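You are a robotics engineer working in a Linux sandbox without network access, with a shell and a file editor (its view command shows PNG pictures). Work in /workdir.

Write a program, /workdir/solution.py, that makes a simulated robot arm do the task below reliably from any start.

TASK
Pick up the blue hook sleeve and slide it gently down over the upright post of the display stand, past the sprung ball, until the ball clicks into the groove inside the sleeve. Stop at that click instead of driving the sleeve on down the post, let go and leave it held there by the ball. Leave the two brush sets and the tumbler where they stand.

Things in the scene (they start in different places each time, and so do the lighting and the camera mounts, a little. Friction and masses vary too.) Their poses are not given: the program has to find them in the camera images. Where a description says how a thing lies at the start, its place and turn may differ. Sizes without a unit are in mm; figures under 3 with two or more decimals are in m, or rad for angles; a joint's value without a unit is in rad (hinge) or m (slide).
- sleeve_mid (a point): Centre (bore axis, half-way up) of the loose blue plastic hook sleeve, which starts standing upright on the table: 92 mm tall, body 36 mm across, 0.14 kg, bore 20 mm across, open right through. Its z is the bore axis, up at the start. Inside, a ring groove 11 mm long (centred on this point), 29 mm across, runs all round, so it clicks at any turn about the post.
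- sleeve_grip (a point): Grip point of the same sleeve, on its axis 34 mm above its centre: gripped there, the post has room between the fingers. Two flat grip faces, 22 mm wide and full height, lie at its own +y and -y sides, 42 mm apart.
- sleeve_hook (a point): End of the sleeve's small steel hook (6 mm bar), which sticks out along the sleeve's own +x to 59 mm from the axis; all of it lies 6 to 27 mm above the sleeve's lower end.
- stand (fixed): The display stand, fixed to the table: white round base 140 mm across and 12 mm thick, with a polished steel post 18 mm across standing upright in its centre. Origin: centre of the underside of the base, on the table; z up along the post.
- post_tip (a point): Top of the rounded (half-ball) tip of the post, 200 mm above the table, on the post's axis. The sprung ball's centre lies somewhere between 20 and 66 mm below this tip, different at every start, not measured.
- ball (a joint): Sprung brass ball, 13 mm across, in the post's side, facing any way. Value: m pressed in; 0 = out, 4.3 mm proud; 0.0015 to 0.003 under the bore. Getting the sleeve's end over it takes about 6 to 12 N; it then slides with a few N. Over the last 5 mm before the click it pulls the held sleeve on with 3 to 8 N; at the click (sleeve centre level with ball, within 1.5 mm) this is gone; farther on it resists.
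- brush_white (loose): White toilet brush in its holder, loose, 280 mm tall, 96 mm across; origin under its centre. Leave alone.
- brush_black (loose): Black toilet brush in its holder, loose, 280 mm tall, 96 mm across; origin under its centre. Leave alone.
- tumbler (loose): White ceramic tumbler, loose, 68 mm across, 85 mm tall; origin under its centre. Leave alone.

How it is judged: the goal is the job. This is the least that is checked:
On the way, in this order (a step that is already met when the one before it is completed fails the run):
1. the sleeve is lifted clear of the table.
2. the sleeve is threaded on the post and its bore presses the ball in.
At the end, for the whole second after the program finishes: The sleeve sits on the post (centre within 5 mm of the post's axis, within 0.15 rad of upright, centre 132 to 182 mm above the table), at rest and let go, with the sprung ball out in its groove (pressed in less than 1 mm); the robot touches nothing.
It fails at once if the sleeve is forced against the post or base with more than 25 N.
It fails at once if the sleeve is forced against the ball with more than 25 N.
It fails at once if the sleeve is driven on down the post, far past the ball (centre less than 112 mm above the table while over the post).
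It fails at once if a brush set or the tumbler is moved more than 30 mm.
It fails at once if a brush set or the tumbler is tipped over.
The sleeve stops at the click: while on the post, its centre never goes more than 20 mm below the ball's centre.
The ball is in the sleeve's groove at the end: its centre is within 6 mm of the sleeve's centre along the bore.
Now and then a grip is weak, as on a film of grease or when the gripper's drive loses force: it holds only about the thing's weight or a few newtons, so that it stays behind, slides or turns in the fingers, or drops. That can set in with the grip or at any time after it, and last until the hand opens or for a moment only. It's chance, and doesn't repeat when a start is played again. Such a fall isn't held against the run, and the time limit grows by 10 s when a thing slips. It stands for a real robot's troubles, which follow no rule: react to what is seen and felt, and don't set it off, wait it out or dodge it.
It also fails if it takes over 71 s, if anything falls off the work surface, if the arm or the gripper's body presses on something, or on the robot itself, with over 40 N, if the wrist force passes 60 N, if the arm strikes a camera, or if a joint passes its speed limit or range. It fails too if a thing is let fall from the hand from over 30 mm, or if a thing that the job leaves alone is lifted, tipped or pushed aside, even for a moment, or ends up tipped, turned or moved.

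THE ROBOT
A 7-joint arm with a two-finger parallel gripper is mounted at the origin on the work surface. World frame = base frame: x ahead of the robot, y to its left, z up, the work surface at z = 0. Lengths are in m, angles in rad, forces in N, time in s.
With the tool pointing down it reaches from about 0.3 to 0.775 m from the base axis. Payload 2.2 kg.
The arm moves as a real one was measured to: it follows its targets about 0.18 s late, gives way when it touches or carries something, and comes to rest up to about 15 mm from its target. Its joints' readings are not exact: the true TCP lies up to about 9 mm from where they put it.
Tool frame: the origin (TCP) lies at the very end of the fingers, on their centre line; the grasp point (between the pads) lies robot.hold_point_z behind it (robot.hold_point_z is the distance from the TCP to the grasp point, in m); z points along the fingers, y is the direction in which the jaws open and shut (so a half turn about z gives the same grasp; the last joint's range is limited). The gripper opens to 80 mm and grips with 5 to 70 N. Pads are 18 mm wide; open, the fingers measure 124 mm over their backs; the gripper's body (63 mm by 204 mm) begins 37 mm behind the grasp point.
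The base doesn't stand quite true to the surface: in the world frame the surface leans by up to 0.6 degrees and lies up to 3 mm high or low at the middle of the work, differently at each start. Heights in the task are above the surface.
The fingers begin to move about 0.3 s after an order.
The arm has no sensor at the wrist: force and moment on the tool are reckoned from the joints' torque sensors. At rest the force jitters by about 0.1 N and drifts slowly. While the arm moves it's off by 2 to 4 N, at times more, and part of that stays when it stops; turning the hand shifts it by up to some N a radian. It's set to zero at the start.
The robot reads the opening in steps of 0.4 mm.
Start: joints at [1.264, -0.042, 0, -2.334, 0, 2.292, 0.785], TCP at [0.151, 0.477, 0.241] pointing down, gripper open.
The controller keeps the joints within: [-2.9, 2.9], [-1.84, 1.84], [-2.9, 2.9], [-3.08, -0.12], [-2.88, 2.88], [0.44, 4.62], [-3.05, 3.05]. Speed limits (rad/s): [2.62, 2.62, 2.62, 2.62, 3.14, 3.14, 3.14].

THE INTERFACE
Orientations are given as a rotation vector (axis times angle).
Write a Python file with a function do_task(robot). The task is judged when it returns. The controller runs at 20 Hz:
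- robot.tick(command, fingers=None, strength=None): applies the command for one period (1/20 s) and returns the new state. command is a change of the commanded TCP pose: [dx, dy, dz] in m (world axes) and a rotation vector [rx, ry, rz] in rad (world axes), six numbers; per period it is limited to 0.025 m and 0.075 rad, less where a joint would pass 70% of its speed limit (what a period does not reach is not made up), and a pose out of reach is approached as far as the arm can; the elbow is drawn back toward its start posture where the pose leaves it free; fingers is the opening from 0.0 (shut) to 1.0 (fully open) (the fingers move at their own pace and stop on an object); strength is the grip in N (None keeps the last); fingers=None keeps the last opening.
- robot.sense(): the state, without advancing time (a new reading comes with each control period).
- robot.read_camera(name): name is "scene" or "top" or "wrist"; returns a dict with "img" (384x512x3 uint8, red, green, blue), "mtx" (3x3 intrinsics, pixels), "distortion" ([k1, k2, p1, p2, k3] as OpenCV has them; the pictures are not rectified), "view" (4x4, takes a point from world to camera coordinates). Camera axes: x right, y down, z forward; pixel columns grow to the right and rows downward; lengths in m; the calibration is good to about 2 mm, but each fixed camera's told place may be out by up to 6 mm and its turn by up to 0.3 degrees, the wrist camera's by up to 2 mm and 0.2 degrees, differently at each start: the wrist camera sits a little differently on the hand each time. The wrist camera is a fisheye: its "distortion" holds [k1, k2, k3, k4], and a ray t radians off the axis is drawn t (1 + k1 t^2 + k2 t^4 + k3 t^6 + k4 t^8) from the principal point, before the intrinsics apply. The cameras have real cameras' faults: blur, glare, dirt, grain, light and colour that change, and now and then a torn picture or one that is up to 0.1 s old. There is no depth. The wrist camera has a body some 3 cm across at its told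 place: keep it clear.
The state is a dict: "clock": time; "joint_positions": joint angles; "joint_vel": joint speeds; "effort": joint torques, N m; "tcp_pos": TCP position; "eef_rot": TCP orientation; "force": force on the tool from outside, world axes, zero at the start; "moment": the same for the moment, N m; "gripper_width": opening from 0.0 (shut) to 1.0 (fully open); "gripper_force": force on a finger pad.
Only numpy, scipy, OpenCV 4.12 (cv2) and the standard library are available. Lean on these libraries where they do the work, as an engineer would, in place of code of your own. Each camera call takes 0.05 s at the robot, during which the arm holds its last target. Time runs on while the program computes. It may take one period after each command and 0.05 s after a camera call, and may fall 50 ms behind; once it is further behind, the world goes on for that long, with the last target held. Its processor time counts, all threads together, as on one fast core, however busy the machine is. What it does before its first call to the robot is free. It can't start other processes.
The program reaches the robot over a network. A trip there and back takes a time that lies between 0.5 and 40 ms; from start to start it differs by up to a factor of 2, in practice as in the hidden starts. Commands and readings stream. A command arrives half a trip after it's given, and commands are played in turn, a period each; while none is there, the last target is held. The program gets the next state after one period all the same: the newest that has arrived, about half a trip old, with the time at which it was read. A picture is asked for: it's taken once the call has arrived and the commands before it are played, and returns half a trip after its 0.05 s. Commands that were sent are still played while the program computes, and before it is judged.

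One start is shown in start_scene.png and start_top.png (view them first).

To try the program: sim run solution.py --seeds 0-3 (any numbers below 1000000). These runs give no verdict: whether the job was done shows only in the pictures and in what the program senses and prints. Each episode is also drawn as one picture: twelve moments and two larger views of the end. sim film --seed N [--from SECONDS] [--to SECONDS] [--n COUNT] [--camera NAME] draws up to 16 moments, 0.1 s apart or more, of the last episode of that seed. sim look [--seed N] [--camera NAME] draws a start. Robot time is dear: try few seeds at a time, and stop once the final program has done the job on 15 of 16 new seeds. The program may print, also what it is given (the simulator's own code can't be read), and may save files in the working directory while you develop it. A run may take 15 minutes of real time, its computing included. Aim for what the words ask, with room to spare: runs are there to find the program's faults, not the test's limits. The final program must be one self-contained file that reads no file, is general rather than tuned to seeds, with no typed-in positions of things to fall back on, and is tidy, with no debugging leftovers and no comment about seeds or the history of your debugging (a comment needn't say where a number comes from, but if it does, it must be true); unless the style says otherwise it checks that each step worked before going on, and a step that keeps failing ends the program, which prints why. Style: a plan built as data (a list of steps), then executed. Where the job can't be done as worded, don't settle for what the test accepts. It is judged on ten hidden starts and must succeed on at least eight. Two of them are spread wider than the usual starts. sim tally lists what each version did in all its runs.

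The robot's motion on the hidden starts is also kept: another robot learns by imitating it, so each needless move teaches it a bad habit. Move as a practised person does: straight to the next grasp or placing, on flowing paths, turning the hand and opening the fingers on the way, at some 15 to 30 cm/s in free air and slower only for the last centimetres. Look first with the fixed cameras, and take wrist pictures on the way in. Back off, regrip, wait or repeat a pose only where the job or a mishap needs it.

View /workdir/start_scene.png

View /workdir/start_top.png

```bash
cd /workdir; ls -la; sim --help; nproc; python3 -c "import cv2,scipy,numpy;print(cv2.__version__,scipy.__version__,numpy.__version__)"; python3 -c "import matplotlib"
```

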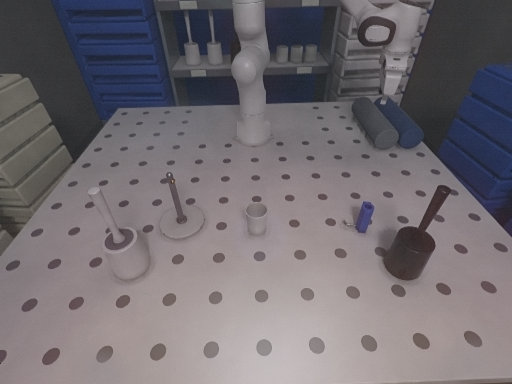

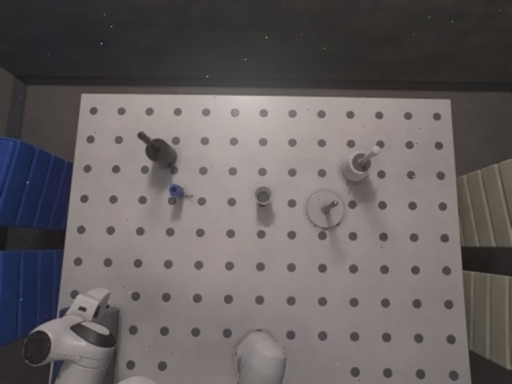

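```text
total 436
drwxr-xr-x  3 agent agent   4096 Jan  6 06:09 .
drwxr-xr-x 23 root  root    4096 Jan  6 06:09 ..
drwxr-xr-x  2 agent agent   4096 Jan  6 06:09 pics
-rw-r--r--  1 agent agent 243720 Jan  1  1970 start_scene.png
-rw-r--r--  1 agent agent 187486 Jan  1  1970 start_top.png
usage: sim [-h] {run,look,film,tally} ...

positional arguments:
  {run,look,film,tally}

options:
  -h, --help            show this help message and exit
4
4.12.0 1.16.1 2.3.5
Traceback (most recent call last):
  File "<string>", line 1, in <module>
    import matplotlib
ModuleNotFoundError: No module named 'matplotlib'
```

```bash
cd /workdir; for c in run look film tally; do sim $c --help; done; ls pics; sim look --seed 1; sim look --seed 1 --camera wrist; ls pics
```

```text
usage: sim run [-h] [--seeds SEEDS] [--film] program

positional arguments:
  program

options:
  -h, --help     show this help message and exit
  --seeds SEEDS
  --film
usage: sim look [-h] [--seed SEED] [--camera CAMERA]

options:
  -h, --help       show this help message and exit
  --seed SEED
  --camera CAMERA
usage: sim film [-h] [--seed SEED] [--from START] [--to STOP] [--n N]
                [--camera CAMERA]

options:
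  -h, --help       show this help message and exit
  --seed SEED
  --from START
  --to STOP
  --n N
  --camera CAMERA
usage: sim tally [-h] [program]

positional arguments:
  program

options:
  -h, --help  show this help message and exit
picture: /workdir/pics/look_1.png
picture: /workdir/pics/look_2.png
look_1.png
look_2.png
```

View /workdir/pics/look_1.png

View /workdir/pics/look_2.png

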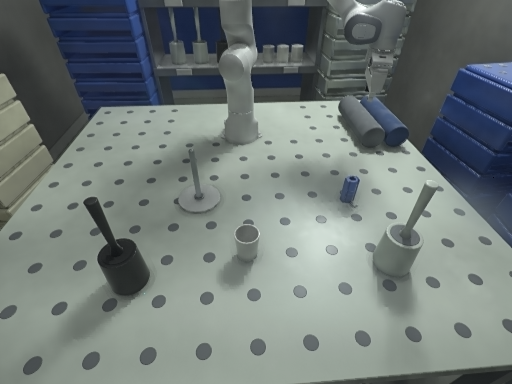

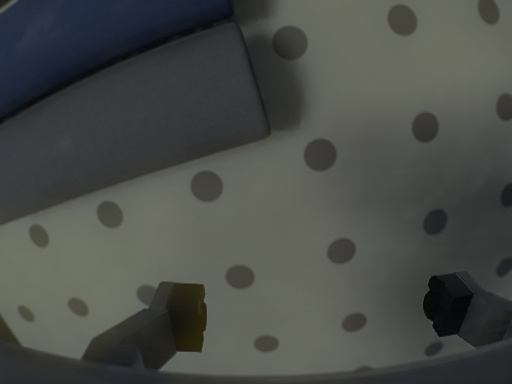

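```bash
cd /workdir; mkdir -p data; cat > probe.py <<'E'
import numpy as np, pickle, time, os
def do_task(robot):
    s=robot.sense()
    d={'s':s,'hp':robot.hold_point_z}
    for n in ('scene','top','wrist'):
        d[n]=robot.read_camera(n)
    i=len([f for f in os.listdir('data') if f.startswith('st')])
    import zlib
    name='data/st_%08x.pkl'%zlib.crc32(d['top']['view'].tobytes())
    pickle.dump(d,open(name,'wb'))
    print(name, robot.sense()['clock'])
    if i==0:
        np.set_printoptions(precision=4,suppress=True)
        print(s,d['hp'],[a for a in dir(robot) if a[0]!='_'])
        for n in ('scene','top','wrist'): print(n,{k:v for k,v in d[n].items() if k!='img'}, np.linalg.inv(d[n]['view']))
E
time sim run probe.py --seeds 0-11; ls data pics
```

```text
seed 0: ran (1.47 s)
  peaks (forces smoothed over 0.04 s; joint_speed as a share of its limit): {'wrist_N': 0.04, 'joint_speed': 0.0}
  printed:
    data/st_8dcb4aa3.pkl 0.1667
seed 1: ran (1.46 s)
  peaks (forces smoothed over 0.04 s; joint_speed as a share of its limit): {'wrist_N': 0.04, 'joint_speed': 0.0}
  printed:
    data/st_732176de.pkl 0.1583
    {'clock': 0.0, 'joint_positions': array([ 1.2639, -0.0408,  0.0001, -2.3367,  0.    ,  2.2925,  0.7854]), 'joint_vel': array([-0.003 ,  0.0001,  0.0035,  0.0028,  0.0018,  0.002 ,  0.0016]), 'effort': array([ -0.2327, -27.0998,  -0.2451,  21.2283,   0.4858,   2.4174,
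             0.0071]), 'tcp_pos': array([0.1507, 0.4756, 0.2396]), 'eef_rot': array([ 2.5331,  1.8547, -0.0044]), 'force': array([0., 0., 0.]), 'moment': array([ 0.0036, -0.0083,  0.0025]), 'gripper_force': 0.0, 'gripper_width': 0.9995527950310558} 0.0088 ['MotionError', 'hold_point_z', 'read_camera', 'sense', 'tick']
    scene {'mtx': array([[278.9333,   0.    , 255.7667],
           [  0.    , 278.9333, 191.7667],
           [  0.    ,   0.    ,   1.    ]]), 'distortion': array([0., 0., 0., 0., 0.]), 'view': array([[ 0.0773,  0.997 ,  0.0067, -0.0661],
           [ 0.6446, -0.0448, -0.7632, -0.2555],
           [-0.7606,  0.0633, -0.6461,  1.2773],
           [ 0.    ,  0.    ,  0.    ,  1.    ]])} [[ 0.0773  0.6446 -0.7606  1.1414]
     [ 0.997  -0.0448  0.0633 -0.0264]
     [ 0.0067 -0.7632 -0.6461  0.6307]
     [ 0.      0.      0.      1.    ]]
    top {'mtx': array([[341.2693,   0.    , 255.5   ],
           [  0.    , 341.2693, 191.5   ],
           [  0.    ,   0.    ,   1.    ]]), 'distortion': array([-0.05,  0.06,  0.  ,  0.  ,  0.  ]), 'view': array([[-0.02  , -0.9998, -0.0031,  0.0255],
           [-0.9894,  0.0202, -0.1436,  0.5652],
           [ 0.1436,  0.0002, -0.9896,  1.2192],
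           [ 0.    ,  0.    ,  0.    ,  1.    ]])} [[-0.02   -0.9894  0.1436  0.3847]
     [-0.9998  0.0202  0.0002  0.0138]
     [-0.0031 -0.1436 -0.9896  1.2877]
     [ 0.      0.      0.      1.    ]]
    wrist {'mtx': array([[335.44,   0.  , 255.5 ],
           [  0.  , 335.2 , 191.5 ],
           [  0.  ,   0.  ,   1.  ]]), 'distortion': array([-0.012,  0.   ,  0.   ,  0.   ]), 'view': array([[ 0.9534, -0.3016,  0.0003,  0.0243],
           [-0.2855, -0.9024,  0.3227,  0.4309],
           [-0.0971, -0.3078, -0.9465,  0.4974],
           [ 0.    ,  0.    ,  0.    ,  1.    ]])} [[ 0.9534 -0.2855 -0.0971  0.1482]
     [-0.3016 -0.9024 -0.3078  0.5492]
     [ 0.0003  0.3227 -0.9465  0.3317]
     [ 0.      0.      0.      1.    ]]
seed 2: ran (1.47 s)
  peaks (forces smoothed over 0.04 s; joint_speed as a share of its limit): {'wrist_N': 0.03, 'joint_speed': 0.0}
  printed:
    data/st_610ec3c0.pkl 0.1667
seed 3: ran (1.47 s)
  peaks (forces smoothed over 0.04 s; joint_speed as a share of its limit): {'wrist_N': 0.03, 'joint_speed': 0.0}
  printed:
    data/st_0f5ceda8.pkl 0.1667
seed 4: ran (1.46 s)
  peaks (forces smoothed over 0.04 s; joint_speed as a share of its limit): {'wrist_N': 0.04, 'joint_speed': 0.0}
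  printed:
    data/st_d51c450b.pkl 0.1583
seed 5: ran (1.46 s)
  peaks (forces smoothed over 0.04 s; joint_speed as a share of its limit): {'wrist_N': 0.05, 'joint_speed': 0.0}
  printed:
    data/st_96c241e0.pkl 0.1583
seed 6: ran (1.46 s)
  peaks (forces smoothed over 0.04 s; joint_speed as a share of its limit): {'wrist_N': 0.05, 'joint_speed': 0.0}
  printed:
    data/st_2760a3a1.pkl 0.1583
seed 7: ran (1.46 s)
  peaks (forces smoothed over 0.04 s; joint_speed as a share of its limit): {'wrist_N': 0.03, 'joint_speed': 0.0}
  printed:
    data/st_4c4f4e89.pkl 0.1583
seed 8: ran (1.47 s)
  peaks (forces smoothed over 0.04 s; joint_speed as a share of its limit): {'wrist_N': 0.05, 'joint_speed': 0.0}
  printed:
    data/st_59f50d63.pkl 0.1667
seed 9: ran (1.47 s)
  peaks (forces smoothed over 0.04 s; joint_speed as a share of its limit): {'wrist_N': 0.06, 'joint_speed': 0.0}
  printed:
    data/st_f3b27871.pkl 0.1667
seed 10: ran (1.47 s)
  peaks (forces smoothed over 0.04 s; joint_speed as a share of its limit): {'wrist_N': 0.05, 'joint_speed': 0.0}
  printed:
    data/st_5e858f2a.pkl 0.1667
seed 11: ran (1.47 s)
  peaks (forces smoothed over 0.04 s; joint_speed as a share of its limit): {'wrist_N': 0.03, 'joint_speed': 0.0}
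  printed:
    data/st_40c066b6.pkl 0.1667
12 run
data:
st_0f5ceda8.pkl
st_2760a3a1.pkl
st_40c066b6.pkl
st_4c4f4e89.pkl
st_59f50d63.pkl
st_5e858f2a.pkl
st_610ec3c0.pkl
st_732176de.pkl
st_8dcb4aa3.pkl
st_96c241e0.pkl
st_d51c450b.pkl
st_f3b27871.pkl

pics:
look_1.png
look_2.png

real	0m21.368s
user	0m0.053s
sys	0m0.020s
```

```bash
cd /workdir; cat > mont.py <<'E'
import pickle,glob,cv2,numpy as np
fs=sorted(glob.glob('data/st_*.pkl'),key=lambda f:__import__('os').path.getmtime(f))
D=[pickle.load(open(f,'rb')) for f in fs]
for n in ('scene','top'):
    im=[d[n]['img'][:,:,::-1] for d in D]
    cv2.imwrite(f'pics/m_{n}.png',np.vstack([np.hstack(im[i:i+3]) for i in range(0,12,3)]))
for d in D:
    print([np.linalg.inv(d[n]['view'])[:3,3].round(3) for n in ('scene','top','wrist')], d['scene']['mtx'][0,0],d['top']['mtx'][0,0], d['s']['tcp_pos'])
E
python3 mont.py
```

View /workdir/pics/m_scene.png

View /workdir/pics/m_top.png

```text
[array([ 1.141, -0.026,  0.631]), array([0.385, 0.014, 1.288]), array([0.148, 0.549, 0.332])] 278.93333333333334 341.26933333333335 [0.15066106 0.47559089 0.23964119]
[array([ 1.133, -0.009,  0.677]), array([ 0.392, -0.005,  1.268]), array([0.148, 0.549, 0.332])] 278.93333333333334 341.26933333333335 [0.15065624 0.47559033 0.23965765]
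[array([ 1.151, -0.004,  0.66 ]), array([0.383, 0.021, 1.291]), array([0.148, 0.549, 0.332])] 278.93333333333334 341.26933333333335 [0.15064325 0.47561212 0.23965188]
[array([ 1.145, -0.017,  0.665]), array([0.386, 0.01 , 1.289]), array([0.148, 0.549, 0.332])] 278.93333333333334 341.26933333333335 [0.15065906 0.47559816 0.23964969]
[array([1.153, 0.012, 0.66 ]), array([0.383, 0.002, 1.294]), array([0.148, 0.549, 0.332])] 278.93333333333334 341.26933333333335 [0.15065727 0.47560686 0.23965742]
[array([ 1.14 , -0.023,  0.659]), array([0.384, 0.014, 1.277]), array([0.148, 0.549, 0.332])] 278.93333333333334 341.26933333333335 [0.15064808 0.47557801 0.23964094]
[array([ 1.14 , -0.012,  0.665]), array([ 0.42 , -0.003,  1.283]), array([0.148, 0.549, 0.332])] 278.93333333333334 341.26933333333335 [0.15068119 0.4755957  0.23966225]
[array([ 1.125, -0.028,  0.639]), array([ 0.365, -0.007,  1.271]), array([0.148, 0.549, 0.332])] 278.93333333333334 341.26933333333335 [0.15066533 0.47556732 0.23962223]
[array([ 1.169, -0.006,  0.632]), array([0.41 , 0.023, 1.283]), array([0.148, 0.549, 0.332])] 278.93333333333334 341.26933333333335 [0.15068647 0.47560736 0.23966826]
[array([1.145, 0.004, 0.642]), array([0.393, 0.017, 1.291]), array([0.148, 0.549, 0.332])] 278.93333333333334 341.26933333333335 [0.15063805 0.47563405 0.2396912 ]
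[array([ 1.141, -0.003,  0.656]), array([ 0.42 , -0.002,  1.299]), array([0.148, 0.549, 0.332])] 278.93333333333334 341.26933333333335 [0.15066082 0.47559764 0.23964081]
[array([1.125, 0.013, 0.659]), array([0.376, 0.009, 1.294]), array([0.148, 0.549, 0.332])] 278.93333333333334 341.26933333333335 [0.15065702 0.47557822 0.23962716]
```

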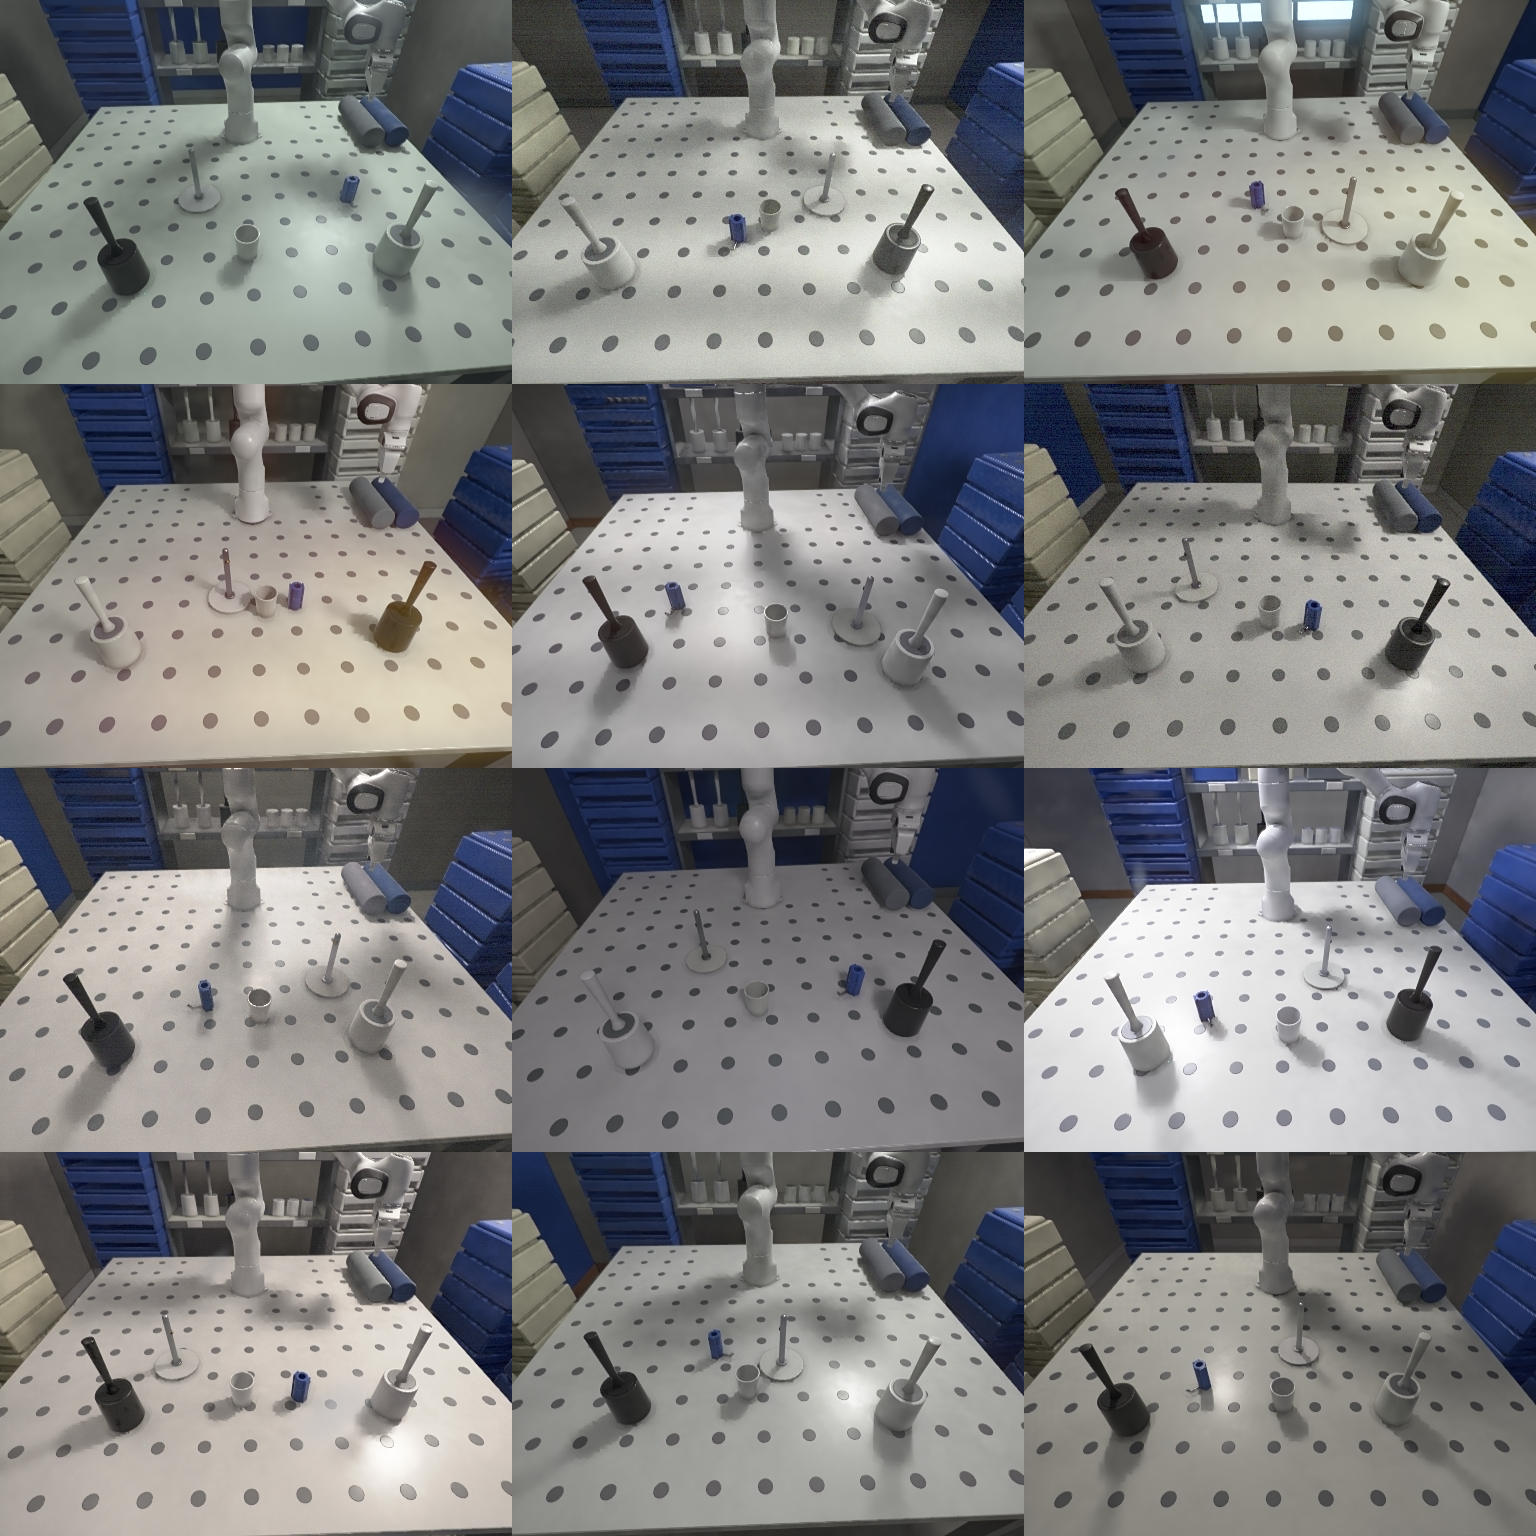

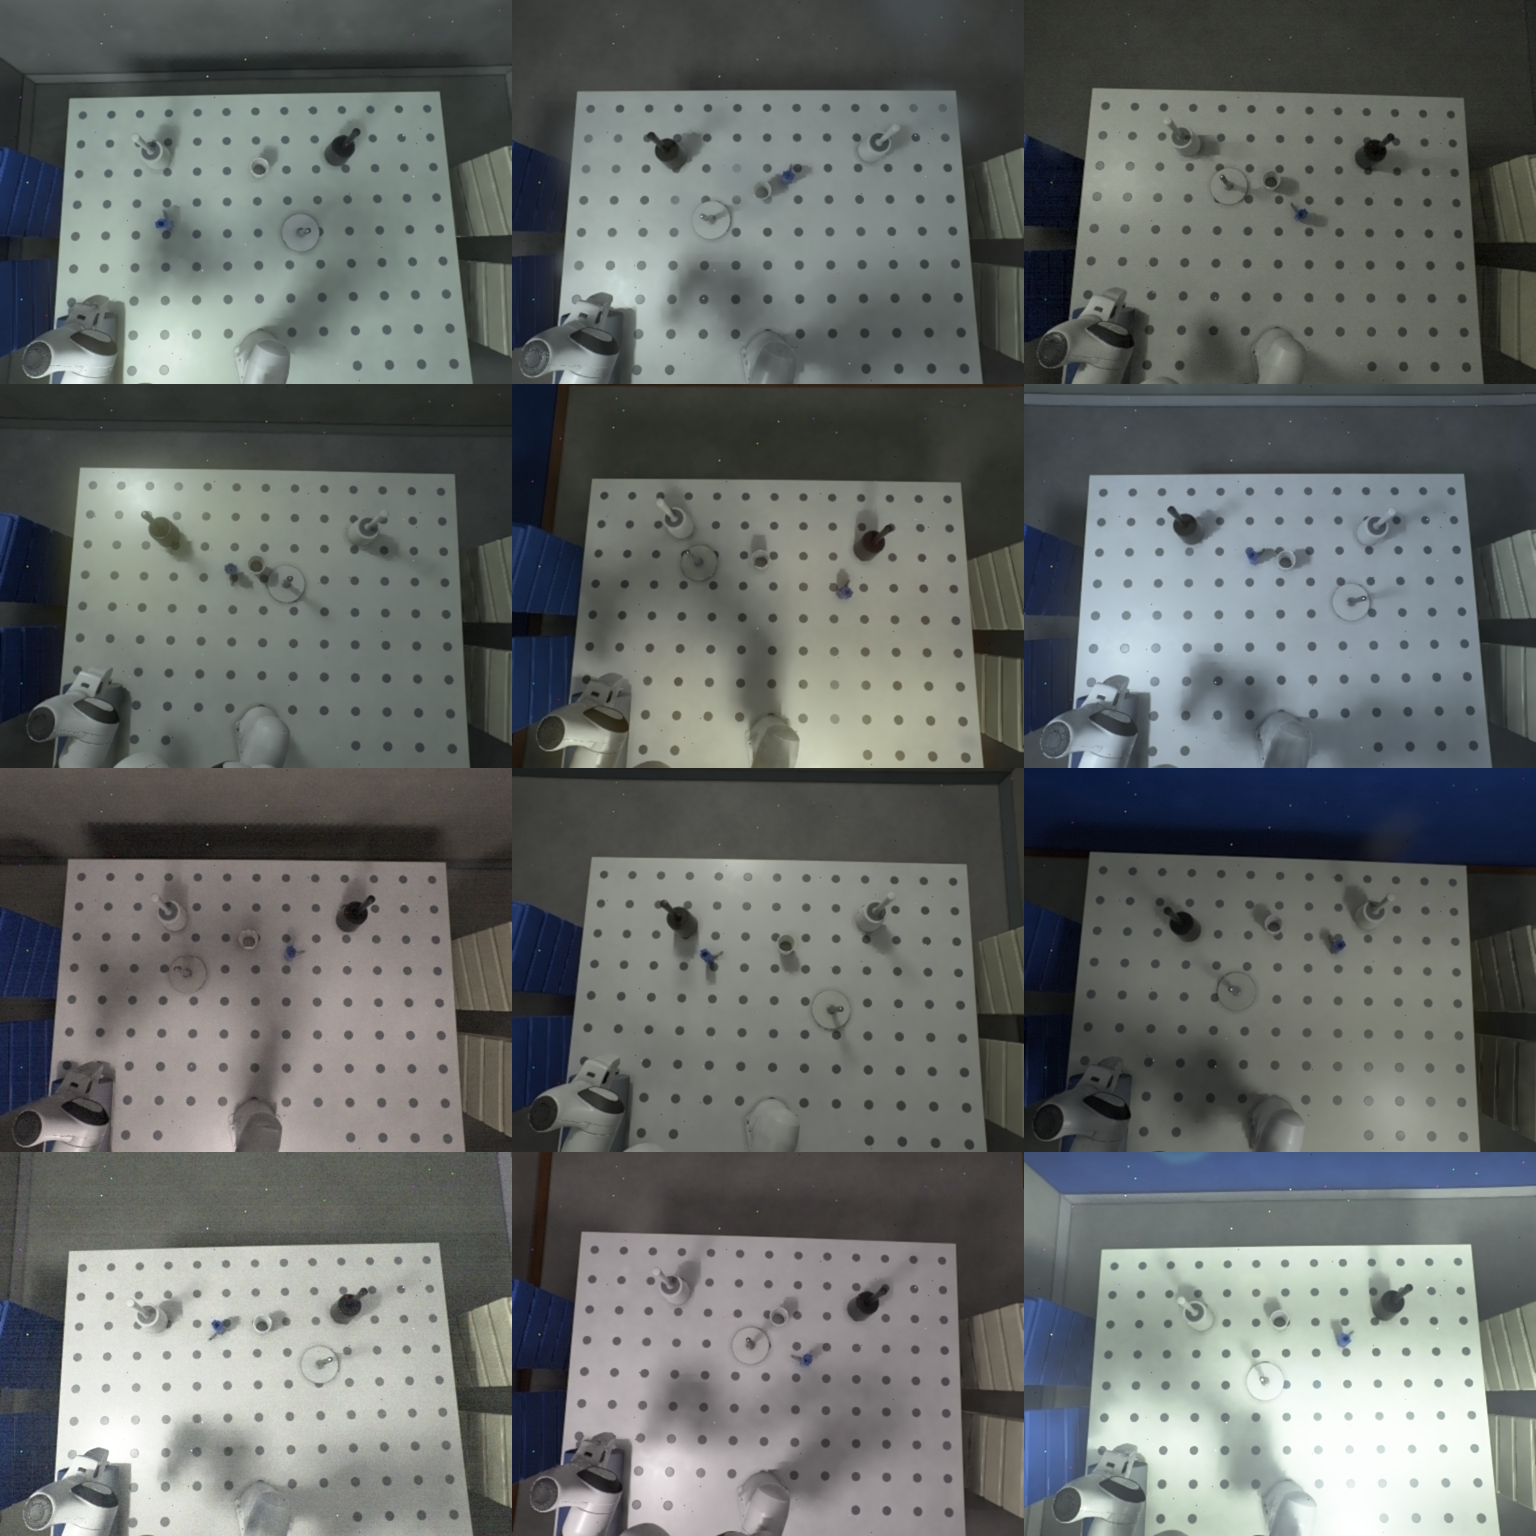

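```bash
cd /workdir; cat > z.py <<'E'
import pickle,glob,cv2,numpy as np,os
fs=sorted(glob.glob('data/st_*.pkl'),key=os.path.getmtime)
D=[pickle.load(open(f,'rb')) for f in fs]
o=[cv2.resize(D[i]['scene']['img'][130:310,60:460,::-1],None,fx=3.5,fy=3.5,interpolation=cv2.INTER_CUBIC) for i in (0,7,9)]
cv2.imwrite('pics/z.png',np.vstack(o))
E
python3 z.py
```

View /workdir/pics/z.png

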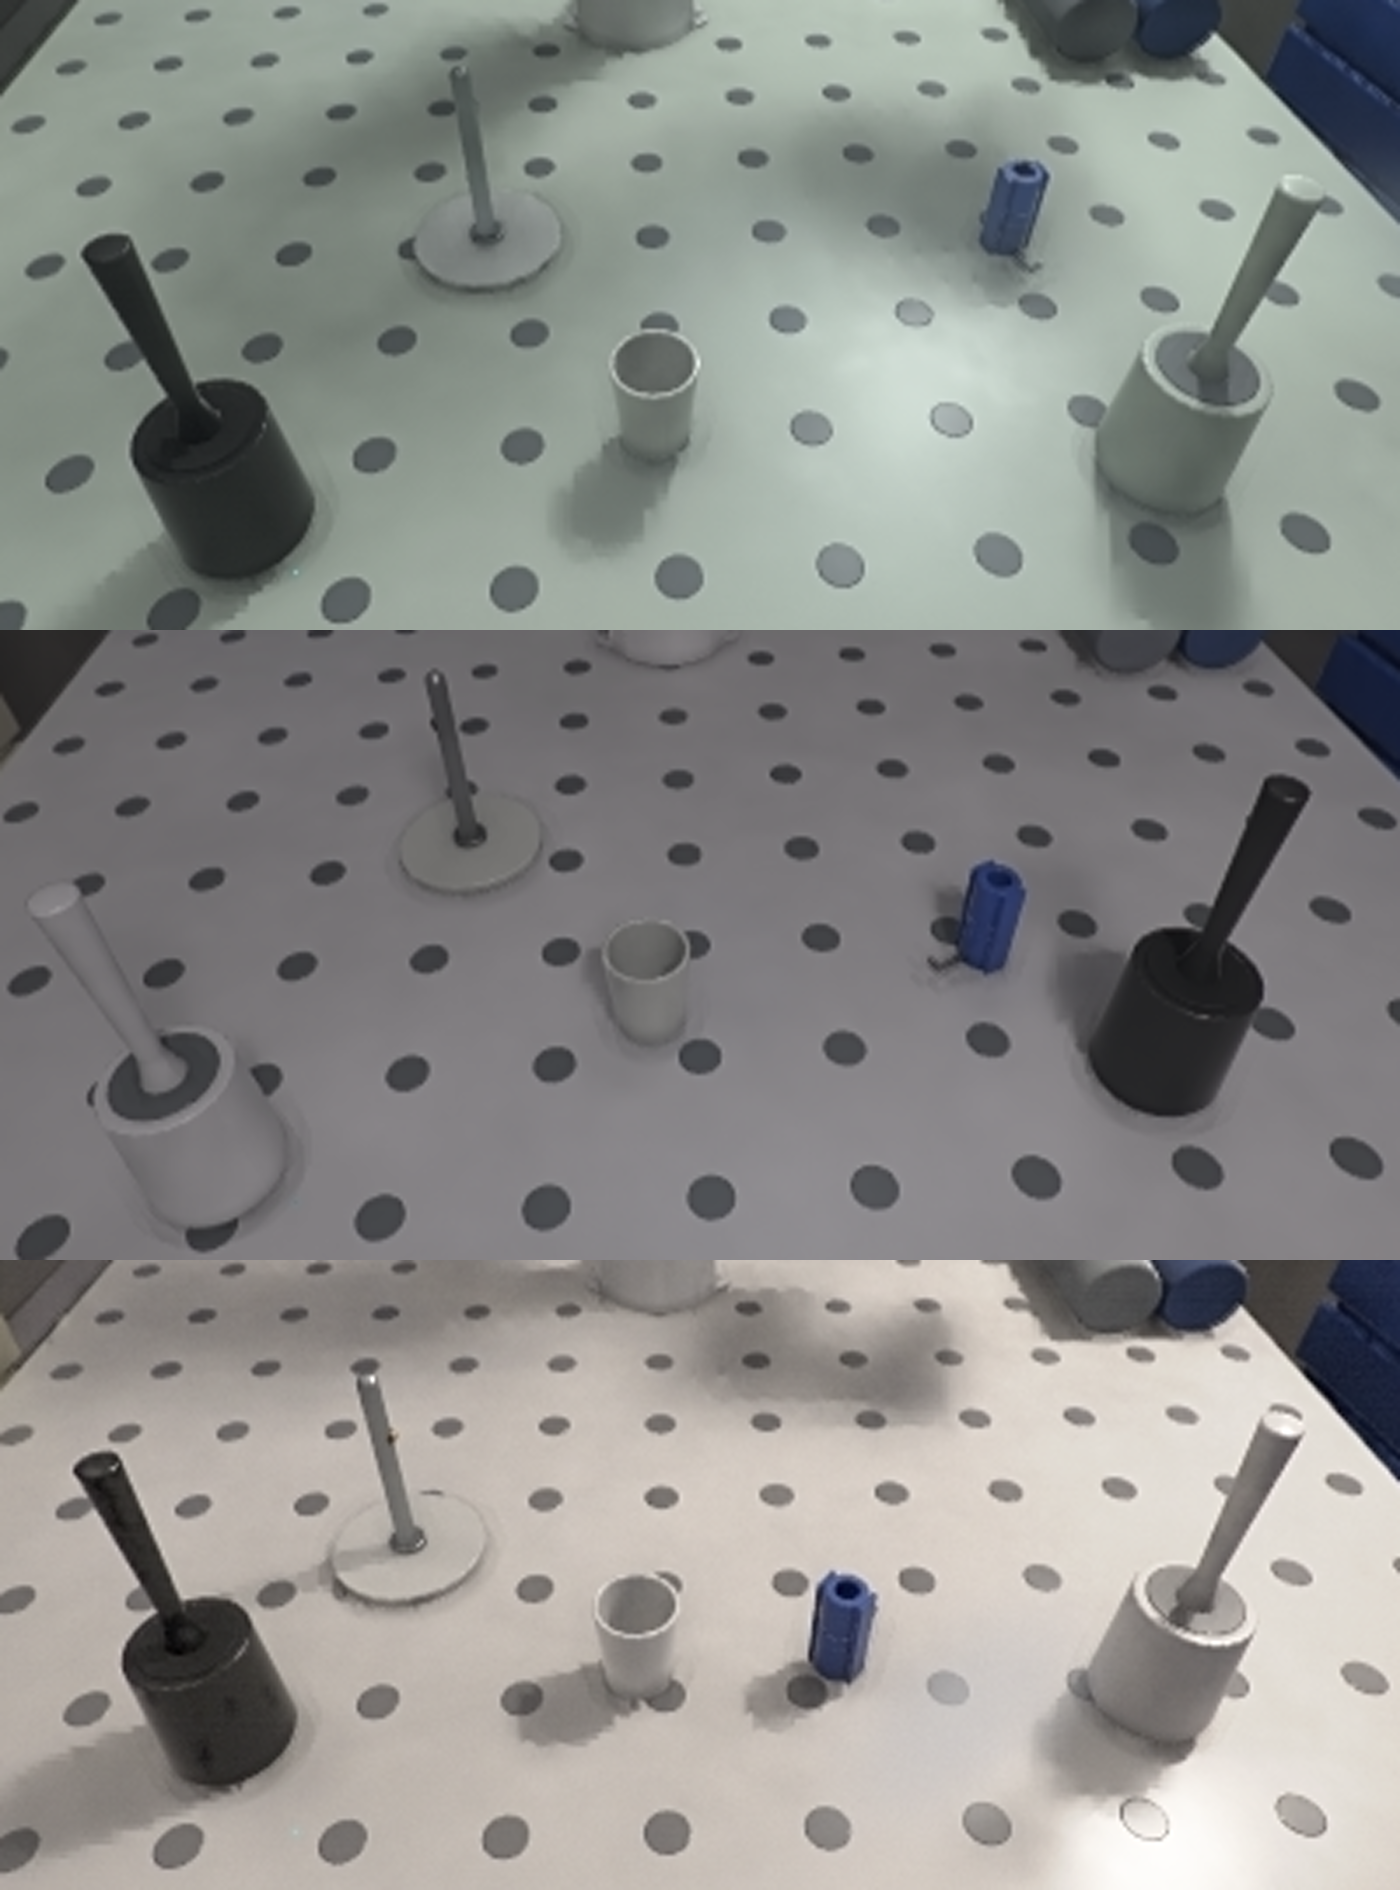

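```bash
cd /workdir; cat > v0.py <<'E'
import cv2, numpy as np
from scipy.spatial.transform import Rotation as Rot
cv2.setNumThreads(1)
class View:
    _maps={}
    def __init__(s, shot, fisheye=False):
        K,d=np.array(shot['mtx'],float),np.array(shot['distortion'],float)
        if fisheye:
            s.K=K.copy(); s.K[:2,2]+=(64,32)
            if 'w' not in s._maps: s._maps['w']=cv2.fisheye.initUndistortRectifyMap(K,d[:4],np.eye(3),s.K,(640,448),cv2.CV_32FC1)
            s.img=cv2.remap(shot['img'],*s._maps['w'],cv2.INTER_LINEAR,borderMode=cv2.BORDER_REPLICATE)
        else:
            s.K=K; s.img=cv2.undistort(shot['img'],K,d)
        s.set_pose(np.array(shot['view'],float))
    def set_pose(s,V):
        s.V=V; s.eye=-V[:3,:3].T@V[:3,3]; s.P=s.K@V[:3]
    def project(s,X):
        return cv2.perspectiveTransform(np.ascontiguousarray(X).reshape(-1,1,3),s.P).reshape(X.shape[:-1]+(2,))
    def on_plane(s,uv,z):
        d=s.V[:3,:3].T@np.linalg.solve(s.K,[uv[0],uv[1],1.]); return s.eye+d*(z-s.eye[2])/d[2]
    def edge_maps(s):
        g=np.log(cv2.GaussianBlur(cv2.cvtColor(s.img,cv2.COLOR_RGB2GRAY).astype(np.float32),(0,0),0.8)+10)
        gx,gy=cv2.Sobel(g,cv2.CV_32F,1,0,scale=1/8),cv2.Sobel(g,cv2.CV_32F,0,1,scale=1/8)
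        soft=0.012+2*np.median(np.abs(gx[100:300:2,100:400:2]))
        norm=1/(cv2.magnitude(gx,gy)+soft); gx*=norm; gy*=norm
        a=np.arange(8)*np.pi/8
        along=[np.abs(gx*np.float32(np.cos(t))+gy*np.float32(np.sin(t))) for t in a]
        s.edges=np.stack([along[(i+4)%8]-along[i] for i in range(8)])
        s.wide=np.stack([cv2.dilate(e,np.ones((3,3),np.uint8)) for e in s.edges])
STAND=dict(rings=[(.07,.012,32)],sides=[(.009,.03,.009,.19,12)])
BRUSH=dict(rings=[(.048,.105,16),(.013,.28,4)],sides=[(.048,.01,.048,.095,5),(.008,.15,.013,.27,7)])
TUMBLER=dict(rings=[(.034,.085,20)],sides=[(.028,.01,.034,.075,5)])
def outline(shape,xy,eye):
    xy=np.atleast_2d(xy).astype(np.float32); P=[];T=[]
    c=np.c_[xy,np.zeros(len(xy),np.float32)][:,None]
    for r,z,n in shape['rings']:
        a=np.arange(n)*2*np.pi/n
        P.append(c+np.c_[r*np.cos(a),r*np.sin(a),np.full(n,z)].astype(np.float32))
        T.append(np.broadcast_to(np.c_[-np.sin(a),np.cos(a),0*a].astype(np.float32),P[-1].shape))
    d=xy-eye[:2].astype(np.float32); d/=np.linalg.norm(d,axis=1,keepdims=True)+1e-9
    side=np.c_[-d[:,1],d[:,0],0*d[:,0]][:,None]
    up=np.float32([0,0,1])
    for r0,z0,r1,z1,n in shape['sides']:
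        for sg in (1,-1):
            P.append(c+sg*side*np.linspace(r0,r1,n,dtype=np.float32)[:,None]+up*np.linspace(z0,z1,n,dtype=np.float32)[:,None])
            T.append(np.broadcast_to(up,P[-1].shape))
    return np.concatenate(P,1),np.concatenate(T,1)
def score(views,shape,xy,wide):
    tot=0
    for v in views:
        P,T=outline(shape,xy,v.eye); uv=v.project(P); t=v.project(P+T*np.float32(.002))-uv
        b=np.rint(np.arctan2(t[...,1],t[...,0])*(8/np.pi)).astype(int)%8
        E=v.wide if wide else v.edges
        u=np.clip(np.rint(uv[...,0]).astype(int),0,E.shape[2]-1); w=np.clip(np.rint(uv[...,1]).astype(int),0,E.shape[1]-1)
        tot=tot+E[b,w,u].mean(1)
    return tot/len(views)
def grid(xs,ys): return np.stack(np.meshgrid(xs,ys,indexing='ij'),-1).reshape(-1,2)
def search(views,shape,n=6):
    G=grid(np.arange(.25,.88,.01),np.arange(-.52,.52,.01)); sc=score(views,shape,G,True); out=[]
    for _ in range(n):
        c=G[sc.argmax()]; sc[np.linalg.norm(G-c,axis=1)<.03]=-1
        F=c+grid(*[np.arange(-.014,.0141,.002)]*2)
        best=[];tot=0
        for v in views:
            f=score([v],shape,F,False).reshape(15,15); best.append(f)
        f=sum(cv2.dilate(b,np.ones((5,5),np.uint8))+b*.3 for b in best)/2.6
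        out.append((round(float(f.max()),2),F[f.argmax()].round(3)))
    return sorted(out,key=lambda t:-t[0])
def blueness(img):
    f=cv2.GaussianBlur(img,(0,0),1).astype(np.float32)+8
    return np.log(f[...,2]/f[...,1])*.6+np.log(f[...,2]/f[...,0])*.4
def find_sleeve(views):
    G=grid(np.arange(.25,.88,.004),np.arange(-.5,.5,.004)); S=[]
    for v in views:
        b=blueness(v.img); b=b-cv2.blur(b,(25,25))
        P=np.stack([np.c_[G,np.full(len(G),z)] for z in (.015,.046,.08)],1).astype(np.float32)
        uv=v.project(P); S.append(cv2.remap(cv2.blur(b,(5,5)),uv,None,cv2.INTER_LINEAR).mean(1))
    sc=np.sqrt(np.maximum(S[0],0)*np.maximum(S[1],0)); c=G[sc.argmax()]
    return c,sc.max(),sc[np.linalg.norm(G-c,axis=1)>.05].max()
if __name__=='__main__':
    import pickle,glob,os,time
    fs=sorted(glob.glob('data/st_*.pkl'),key=os.path.getmtime); ims=[]
    for f in fs:
        d=pickle.load(open(f,'rb')); t=time.time()
        vs=[View(d['scene']),View(d['top'])]
        for v in vs: v.edge_maps()
        r=[search(vs,s) for s in (STAND,BRUSH,TUMBLER)]; sl=find_sleeve(vs)
        print(round(time.time()-t,2),sl); print('  ',r[0][:2],r[1][:3],r[2][:2])
        im=vs[0].img.copy()
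        for s,c in ((STAND,r[0][0][1]),(BRUSH,r[1][0][1]),(BRUSH,r[1][1][1]),(TUMBLER,r[2][0][1])):
            for p in vs[0].project(outline(s,c,vs[0].eye)[0])[0]: im[int(round(p[1])),int(round(p[0]))]=(255,0,0)
        ims.append(cv2.resize(im[130:310,40:480,::-1],None,fx=2,fy=2))
    cv2.imwrite('pics/z.png',np.vstack([np.hstack(ims[i:i+2]) for i in range(0,8,2)]))
E
python3 v0.py | sed 's/array//g'
```

View /workdir/pics/z.png

```text
Traceback (most recent call last):
  File "/workdir/v0.py", line 87, in <module>
    r=[search(vs,s) for s in (STAND,BRUSH,TUMBLER)]; sl=find_sleeve(vs)
                                                        ~~~~~~~~~~~^^^^
  File "/workdir/v0.py", line 77, in find_sleeve
    uv=v.project(P); S.append(cv2.remap(cv2.blur(b,(5,5)),uv,None,cv2.INTER_LINEAR).mean(1))
                              ~~~~~~~~~^^^^^^^^^^^^^^^^^^^^^^^^^^^^^^^^^^^^^^^^^^^^
cv2.error: OpenCV(4.12.0) /io/opencv/modules/imgproc/src/imgwarp.cpp:1713: error: (-215:Assertion failed) dst.cols < SHRT_MAX && dst.rows < SHRT_MAX && src.cols < SHRT_MAX && src.rows < SHRT_MAX in function 'remap'
```

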